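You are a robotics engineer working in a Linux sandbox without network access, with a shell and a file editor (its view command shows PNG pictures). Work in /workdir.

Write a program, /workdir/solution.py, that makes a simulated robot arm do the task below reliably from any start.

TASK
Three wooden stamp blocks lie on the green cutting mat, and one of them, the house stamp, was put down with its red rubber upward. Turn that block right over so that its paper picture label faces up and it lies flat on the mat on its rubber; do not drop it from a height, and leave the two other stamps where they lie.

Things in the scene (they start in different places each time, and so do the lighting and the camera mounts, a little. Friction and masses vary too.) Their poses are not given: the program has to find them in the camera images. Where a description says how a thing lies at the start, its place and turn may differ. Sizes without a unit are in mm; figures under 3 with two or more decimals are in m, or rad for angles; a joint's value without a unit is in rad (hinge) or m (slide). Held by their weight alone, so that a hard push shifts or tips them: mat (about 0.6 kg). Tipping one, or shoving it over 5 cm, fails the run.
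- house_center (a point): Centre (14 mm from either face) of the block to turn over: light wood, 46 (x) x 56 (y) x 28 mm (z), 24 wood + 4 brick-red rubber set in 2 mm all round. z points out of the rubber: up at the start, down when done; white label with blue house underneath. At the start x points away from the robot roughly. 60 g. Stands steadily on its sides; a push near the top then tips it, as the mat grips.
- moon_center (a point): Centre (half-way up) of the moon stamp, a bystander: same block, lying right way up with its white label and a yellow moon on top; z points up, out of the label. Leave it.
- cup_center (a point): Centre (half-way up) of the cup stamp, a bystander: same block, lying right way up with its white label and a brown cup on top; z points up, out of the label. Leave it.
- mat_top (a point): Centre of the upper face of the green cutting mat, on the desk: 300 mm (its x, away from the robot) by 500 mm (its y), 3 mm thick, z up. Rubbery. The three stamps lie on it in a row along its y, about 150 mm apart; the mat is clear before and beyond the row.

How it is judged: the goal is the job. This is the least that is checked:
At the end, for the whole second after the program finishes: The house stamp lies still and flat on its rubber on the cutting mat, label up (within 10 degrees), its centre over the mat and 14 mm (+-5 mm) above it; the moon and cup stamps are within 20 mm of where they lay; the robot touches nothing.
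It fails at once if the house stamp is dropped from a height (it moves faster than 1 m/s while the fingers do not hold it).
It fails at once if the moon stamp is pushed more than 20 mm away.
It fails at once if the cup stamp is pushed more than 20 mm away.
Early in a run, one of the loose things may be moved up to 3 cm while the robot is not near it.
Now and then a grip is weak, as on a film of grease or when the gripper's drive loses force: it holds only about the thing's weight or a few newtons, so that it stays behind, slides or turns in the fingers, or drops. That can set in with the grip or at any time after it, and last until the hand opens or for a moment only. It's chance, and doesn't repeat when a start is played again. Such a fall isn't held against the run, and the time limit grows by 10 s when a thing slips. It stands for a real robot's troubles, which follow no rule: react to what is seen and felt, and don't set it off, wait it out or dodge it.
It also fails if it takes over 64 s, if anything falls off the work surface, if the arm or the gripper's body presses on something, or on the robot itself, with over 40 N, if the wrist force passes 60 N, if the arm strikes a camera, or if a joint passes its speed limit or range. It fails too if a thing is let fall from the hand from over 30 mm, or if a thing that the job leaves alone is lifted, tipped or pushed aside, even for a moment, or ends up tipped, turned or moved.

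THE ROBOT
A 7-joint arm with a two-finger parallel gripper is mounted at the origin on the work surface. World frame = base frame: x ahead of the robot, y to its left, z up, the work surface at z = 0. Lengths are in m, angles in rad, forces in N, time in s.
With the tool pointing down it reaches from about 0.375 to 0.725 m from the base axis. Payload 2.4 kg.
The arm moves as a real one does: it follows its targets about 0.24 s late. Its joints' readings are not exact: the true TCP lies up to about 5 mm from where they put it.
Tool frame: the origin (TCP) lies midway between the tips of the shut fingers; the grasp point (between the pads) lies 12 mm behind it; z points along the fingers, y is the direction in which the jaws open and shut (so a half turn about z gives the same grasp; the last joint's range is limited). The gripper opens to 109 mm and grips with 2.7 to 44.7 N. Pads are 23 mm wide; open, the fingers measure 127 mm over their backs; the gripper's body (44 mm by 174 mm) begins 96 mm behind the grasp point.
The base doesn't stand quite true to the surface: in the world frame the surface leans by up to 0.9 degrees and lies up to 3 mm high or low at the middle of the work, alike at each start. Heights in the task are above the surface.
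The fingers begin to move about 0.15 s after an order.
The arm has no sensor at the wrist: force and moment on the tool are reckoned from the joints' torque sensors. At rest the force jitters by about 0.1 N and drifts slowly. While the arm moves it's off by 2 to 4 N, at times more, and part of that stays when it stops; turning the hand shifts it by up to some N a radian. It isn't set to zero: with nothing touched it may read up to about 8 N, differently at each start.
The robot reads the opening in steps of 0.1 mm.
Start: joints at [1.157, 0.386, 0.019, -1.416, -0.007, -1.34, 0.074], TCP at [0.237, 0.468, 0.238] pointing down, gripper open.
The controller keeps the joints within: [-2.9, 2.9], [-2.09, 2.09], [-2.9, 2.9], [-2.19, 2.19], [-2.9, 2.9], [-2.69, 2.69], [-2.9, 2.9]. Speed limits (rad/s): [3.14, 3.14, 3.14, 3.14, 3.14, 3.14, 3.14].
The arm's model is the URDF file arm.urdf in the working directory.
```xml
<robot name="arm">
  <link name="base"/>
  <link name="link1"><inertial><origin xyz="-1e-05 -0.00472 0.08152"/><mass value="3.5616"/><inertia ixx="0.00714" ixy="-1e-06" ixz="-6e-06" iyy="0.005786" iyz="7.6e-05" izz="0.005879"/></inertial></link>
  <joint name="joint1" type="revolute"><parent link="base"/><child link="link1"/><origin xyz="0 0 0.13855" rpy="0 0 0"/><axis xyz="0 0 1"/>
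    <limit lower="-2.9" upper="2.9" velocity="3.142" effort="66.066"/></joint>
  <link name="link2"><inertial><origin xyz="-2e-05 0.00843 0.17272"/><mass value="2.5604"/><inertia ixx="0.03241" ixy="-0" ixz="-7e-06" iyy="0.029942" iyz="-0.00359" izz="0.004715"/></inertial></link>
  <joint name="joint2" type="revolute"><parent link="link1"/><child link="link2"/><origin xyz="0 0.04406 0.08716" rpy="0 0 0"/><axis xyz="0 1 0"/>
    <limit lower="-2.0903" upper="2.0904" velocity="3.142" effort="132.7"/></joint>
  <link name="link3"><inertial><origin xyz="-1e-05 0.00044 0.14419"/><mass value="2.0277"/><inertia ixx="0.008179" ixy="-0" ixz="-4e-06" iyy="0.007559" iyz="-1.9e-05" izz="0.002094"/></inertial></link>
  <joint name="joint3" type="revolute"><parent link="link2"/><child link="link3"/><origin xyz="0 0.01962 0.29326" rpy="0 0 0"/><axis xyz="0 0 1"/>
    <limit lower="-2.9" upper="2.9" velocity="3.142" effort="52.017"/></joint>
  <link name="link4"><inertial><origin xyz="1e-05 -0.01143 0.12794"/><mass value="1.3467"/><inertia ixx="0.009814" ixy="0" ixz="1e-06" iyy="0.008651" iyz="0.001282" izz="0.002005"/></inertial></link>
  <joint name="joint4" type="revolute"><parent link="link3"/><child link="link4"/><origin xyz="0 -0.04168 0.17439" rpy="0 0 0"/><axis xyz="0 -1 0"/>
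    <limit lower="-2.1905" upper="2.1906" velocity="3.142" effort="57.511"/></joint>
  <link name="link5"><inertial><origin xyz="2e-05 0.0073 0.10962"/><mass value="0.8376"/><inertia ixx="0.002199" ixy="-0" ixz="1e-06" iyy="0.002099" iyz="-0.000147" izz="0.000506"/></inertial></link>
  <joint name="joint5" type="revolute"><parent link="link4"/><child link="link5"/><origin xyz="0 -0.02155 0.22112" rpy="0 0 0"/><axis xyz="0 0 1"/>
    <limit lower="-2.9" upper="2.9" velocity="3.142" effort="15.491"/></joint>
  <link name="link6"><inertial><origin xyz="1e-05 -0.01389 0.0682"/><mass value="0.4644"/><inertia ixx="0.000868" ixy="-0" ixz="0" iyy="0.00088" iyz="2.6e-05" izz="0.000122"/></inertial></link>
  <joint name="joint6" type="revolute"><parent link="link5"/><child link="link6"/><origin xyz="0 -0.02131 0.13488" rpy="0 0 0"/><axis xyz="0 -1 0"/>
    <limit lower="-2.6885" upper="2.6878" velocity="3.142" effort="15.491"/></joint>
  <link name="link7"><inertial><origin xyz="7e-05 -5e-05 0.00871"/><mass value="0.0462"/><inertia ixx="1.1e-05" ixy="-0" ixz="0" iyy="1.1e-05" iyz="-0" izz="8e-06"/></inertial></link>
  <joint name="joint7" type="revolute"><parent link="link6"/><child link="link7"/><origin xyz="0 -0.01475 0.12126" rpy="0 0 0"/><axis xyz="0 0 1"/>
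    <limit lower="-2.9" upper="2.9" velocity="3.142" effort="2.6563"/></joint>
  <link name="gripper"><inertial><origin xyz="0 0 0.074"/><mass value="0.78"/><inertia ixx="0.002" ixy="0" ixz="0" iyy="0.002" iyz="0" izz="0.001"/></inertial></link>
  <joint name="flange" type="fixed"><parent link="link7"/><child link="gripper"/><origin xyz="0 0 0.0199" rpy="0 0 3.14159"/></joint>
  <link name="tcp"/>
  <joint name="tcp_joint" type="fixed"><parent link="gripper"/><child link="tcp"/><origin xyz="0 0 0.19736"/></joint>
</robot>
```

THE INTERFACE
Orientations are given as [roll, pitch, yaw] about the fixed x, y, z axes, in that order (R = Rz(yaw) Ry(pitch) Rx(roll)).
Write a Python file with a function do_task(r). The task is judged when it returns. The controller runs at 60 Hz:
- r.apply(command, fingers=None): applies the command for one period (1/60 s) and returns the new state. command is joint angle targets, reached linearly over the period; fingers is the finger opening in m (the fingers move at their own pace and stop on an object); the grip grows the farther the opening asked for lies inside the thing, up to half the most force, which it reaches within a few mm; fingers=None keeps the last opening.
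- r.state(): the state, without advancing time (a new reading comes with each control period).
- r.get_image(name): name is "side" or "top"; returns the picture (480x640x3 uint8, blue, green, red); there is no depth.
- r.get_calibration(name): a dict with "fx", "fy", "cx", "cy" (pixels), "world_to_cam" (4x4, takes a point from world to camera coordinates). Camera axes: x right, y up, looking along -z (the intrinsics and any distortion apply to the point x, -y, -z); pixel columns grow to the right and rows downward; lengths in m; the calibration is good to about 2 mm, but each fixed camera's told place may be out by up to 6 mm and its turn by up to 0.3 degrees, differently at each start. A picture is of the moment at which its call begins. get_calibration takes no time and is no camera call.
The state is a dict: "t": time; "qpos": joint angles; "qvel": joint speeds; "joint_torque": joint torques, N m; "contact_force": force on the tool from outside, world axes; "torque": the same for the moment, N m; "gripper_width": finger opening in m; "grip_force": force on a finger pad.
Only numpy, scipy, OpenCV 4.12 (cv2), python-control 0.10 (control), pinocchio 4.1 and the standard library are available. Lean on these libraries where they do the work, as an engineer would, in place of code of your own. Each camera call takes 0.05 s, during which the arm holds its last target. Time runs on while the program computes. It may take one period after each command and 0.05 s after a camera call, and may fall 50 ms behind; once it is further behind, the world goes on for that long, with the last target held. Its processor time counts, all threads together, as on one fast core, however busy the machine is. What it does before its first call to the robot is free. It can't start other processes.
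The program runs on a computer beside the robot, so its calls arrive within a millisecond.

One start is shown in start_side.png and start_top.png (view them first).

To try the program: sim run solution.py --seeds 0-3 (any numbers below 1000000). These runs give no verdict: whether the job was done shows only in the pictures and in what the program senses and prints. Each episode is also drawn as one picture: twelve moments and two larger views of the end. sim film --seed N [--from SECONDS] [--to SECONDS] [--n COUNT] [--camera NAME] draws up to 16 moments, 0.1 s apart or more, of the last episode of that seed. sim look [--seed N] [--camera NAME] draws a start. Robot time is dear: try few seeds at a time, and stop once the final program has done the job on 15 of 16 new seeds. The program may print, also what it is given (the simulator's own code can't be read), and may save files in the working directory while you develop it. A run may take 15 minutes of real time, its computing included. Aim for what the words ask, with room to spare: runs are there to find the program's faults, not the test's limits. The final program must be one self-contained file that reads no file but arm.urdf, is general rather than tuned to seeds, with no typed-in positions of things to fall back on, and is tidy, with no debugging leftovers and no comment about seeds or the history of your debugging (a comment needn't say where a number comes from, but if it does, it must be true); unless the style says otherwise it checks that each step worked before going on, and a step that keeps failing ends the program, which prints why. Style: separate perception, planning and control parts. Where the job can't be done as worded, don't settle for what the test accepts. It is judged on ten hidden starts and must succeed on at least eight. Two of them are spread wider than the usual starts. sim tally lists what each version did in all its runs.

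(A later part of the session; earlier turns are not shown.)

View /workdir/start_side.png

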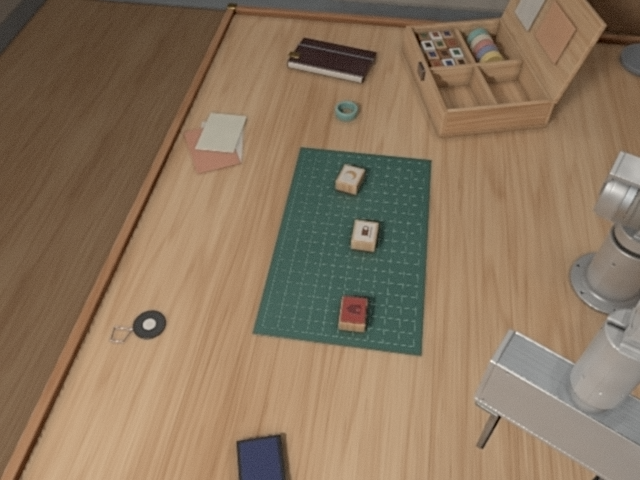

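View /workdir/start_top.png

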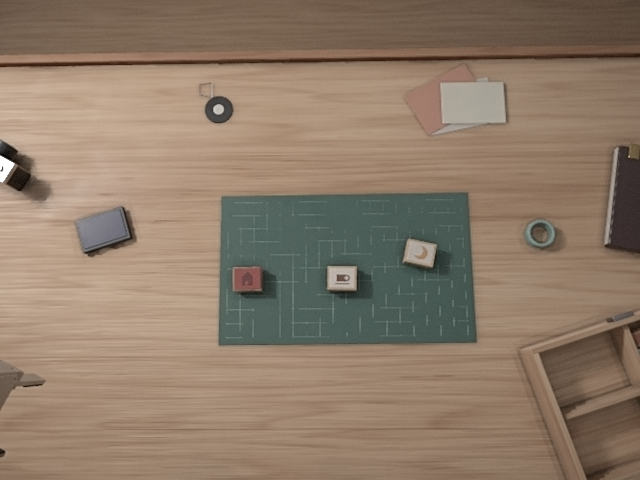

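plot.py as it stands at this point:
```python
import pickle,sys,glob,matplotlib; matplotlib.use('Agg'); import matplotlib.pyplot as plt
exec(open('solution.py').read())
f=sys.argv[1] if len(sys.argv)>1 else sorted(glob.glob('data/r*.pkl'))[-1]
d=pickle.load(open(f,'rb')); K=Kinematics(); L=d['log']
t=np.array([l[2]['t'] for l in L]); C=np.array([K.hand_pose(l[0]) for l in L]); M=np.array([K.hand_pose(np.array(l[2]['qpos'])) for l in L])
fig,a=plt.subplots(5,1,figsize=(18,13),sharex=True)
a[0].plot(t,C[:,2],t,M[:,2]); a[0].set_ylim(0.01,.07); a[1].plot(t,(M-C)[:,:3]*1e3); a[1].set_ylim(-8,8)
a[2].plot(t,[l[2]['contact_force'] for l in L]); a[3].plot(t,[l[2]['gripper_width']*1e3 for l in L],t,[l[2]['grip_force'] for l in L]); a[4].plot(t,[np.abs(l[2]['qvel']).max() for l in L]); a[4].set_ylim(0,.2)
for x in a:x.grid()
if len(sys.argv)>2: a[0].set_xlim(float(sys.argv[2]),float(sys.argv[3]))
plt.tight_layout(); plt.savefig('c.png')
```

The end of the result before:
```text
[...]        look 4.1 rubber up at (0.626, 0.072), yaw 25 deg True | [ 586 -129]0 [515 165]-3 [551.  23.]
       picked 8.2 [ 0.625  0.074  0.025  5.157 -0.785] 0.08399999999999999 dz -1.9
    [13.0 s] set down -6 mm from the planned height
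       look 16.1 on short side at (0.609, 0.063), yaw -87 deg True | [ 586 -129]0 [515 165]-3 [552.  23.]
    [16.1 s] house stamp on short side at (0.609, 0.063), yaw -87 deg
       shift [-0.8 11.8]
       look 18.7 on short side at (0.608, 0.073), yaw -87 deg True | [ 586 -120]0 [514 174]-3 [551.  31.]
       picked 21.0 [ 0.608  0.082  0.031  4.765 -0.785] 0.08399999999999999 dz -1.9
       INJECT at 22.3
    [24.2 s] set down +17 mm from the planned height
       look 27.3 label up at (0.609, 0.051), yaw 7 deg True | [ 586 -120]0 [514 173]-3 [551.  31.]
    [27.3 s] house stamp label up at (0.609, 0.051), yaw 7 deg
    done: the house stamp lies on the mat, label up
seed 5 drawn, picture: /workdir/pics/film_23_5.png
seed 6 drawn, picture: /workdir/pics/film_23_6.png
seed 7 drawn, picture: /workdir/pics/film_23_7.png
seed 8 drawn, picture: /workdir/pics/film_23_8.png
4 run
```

```bash
cd /workdir; sim film --seed 8 --from 21 --to 26 --n 12; python3 plot.py data/r1799224207.063.pkl 5 27
```

View /workdir/c.png

View /workdir/pics/film_23_6.png

```text
picture: /workdir/pics/part_0_8.png
```

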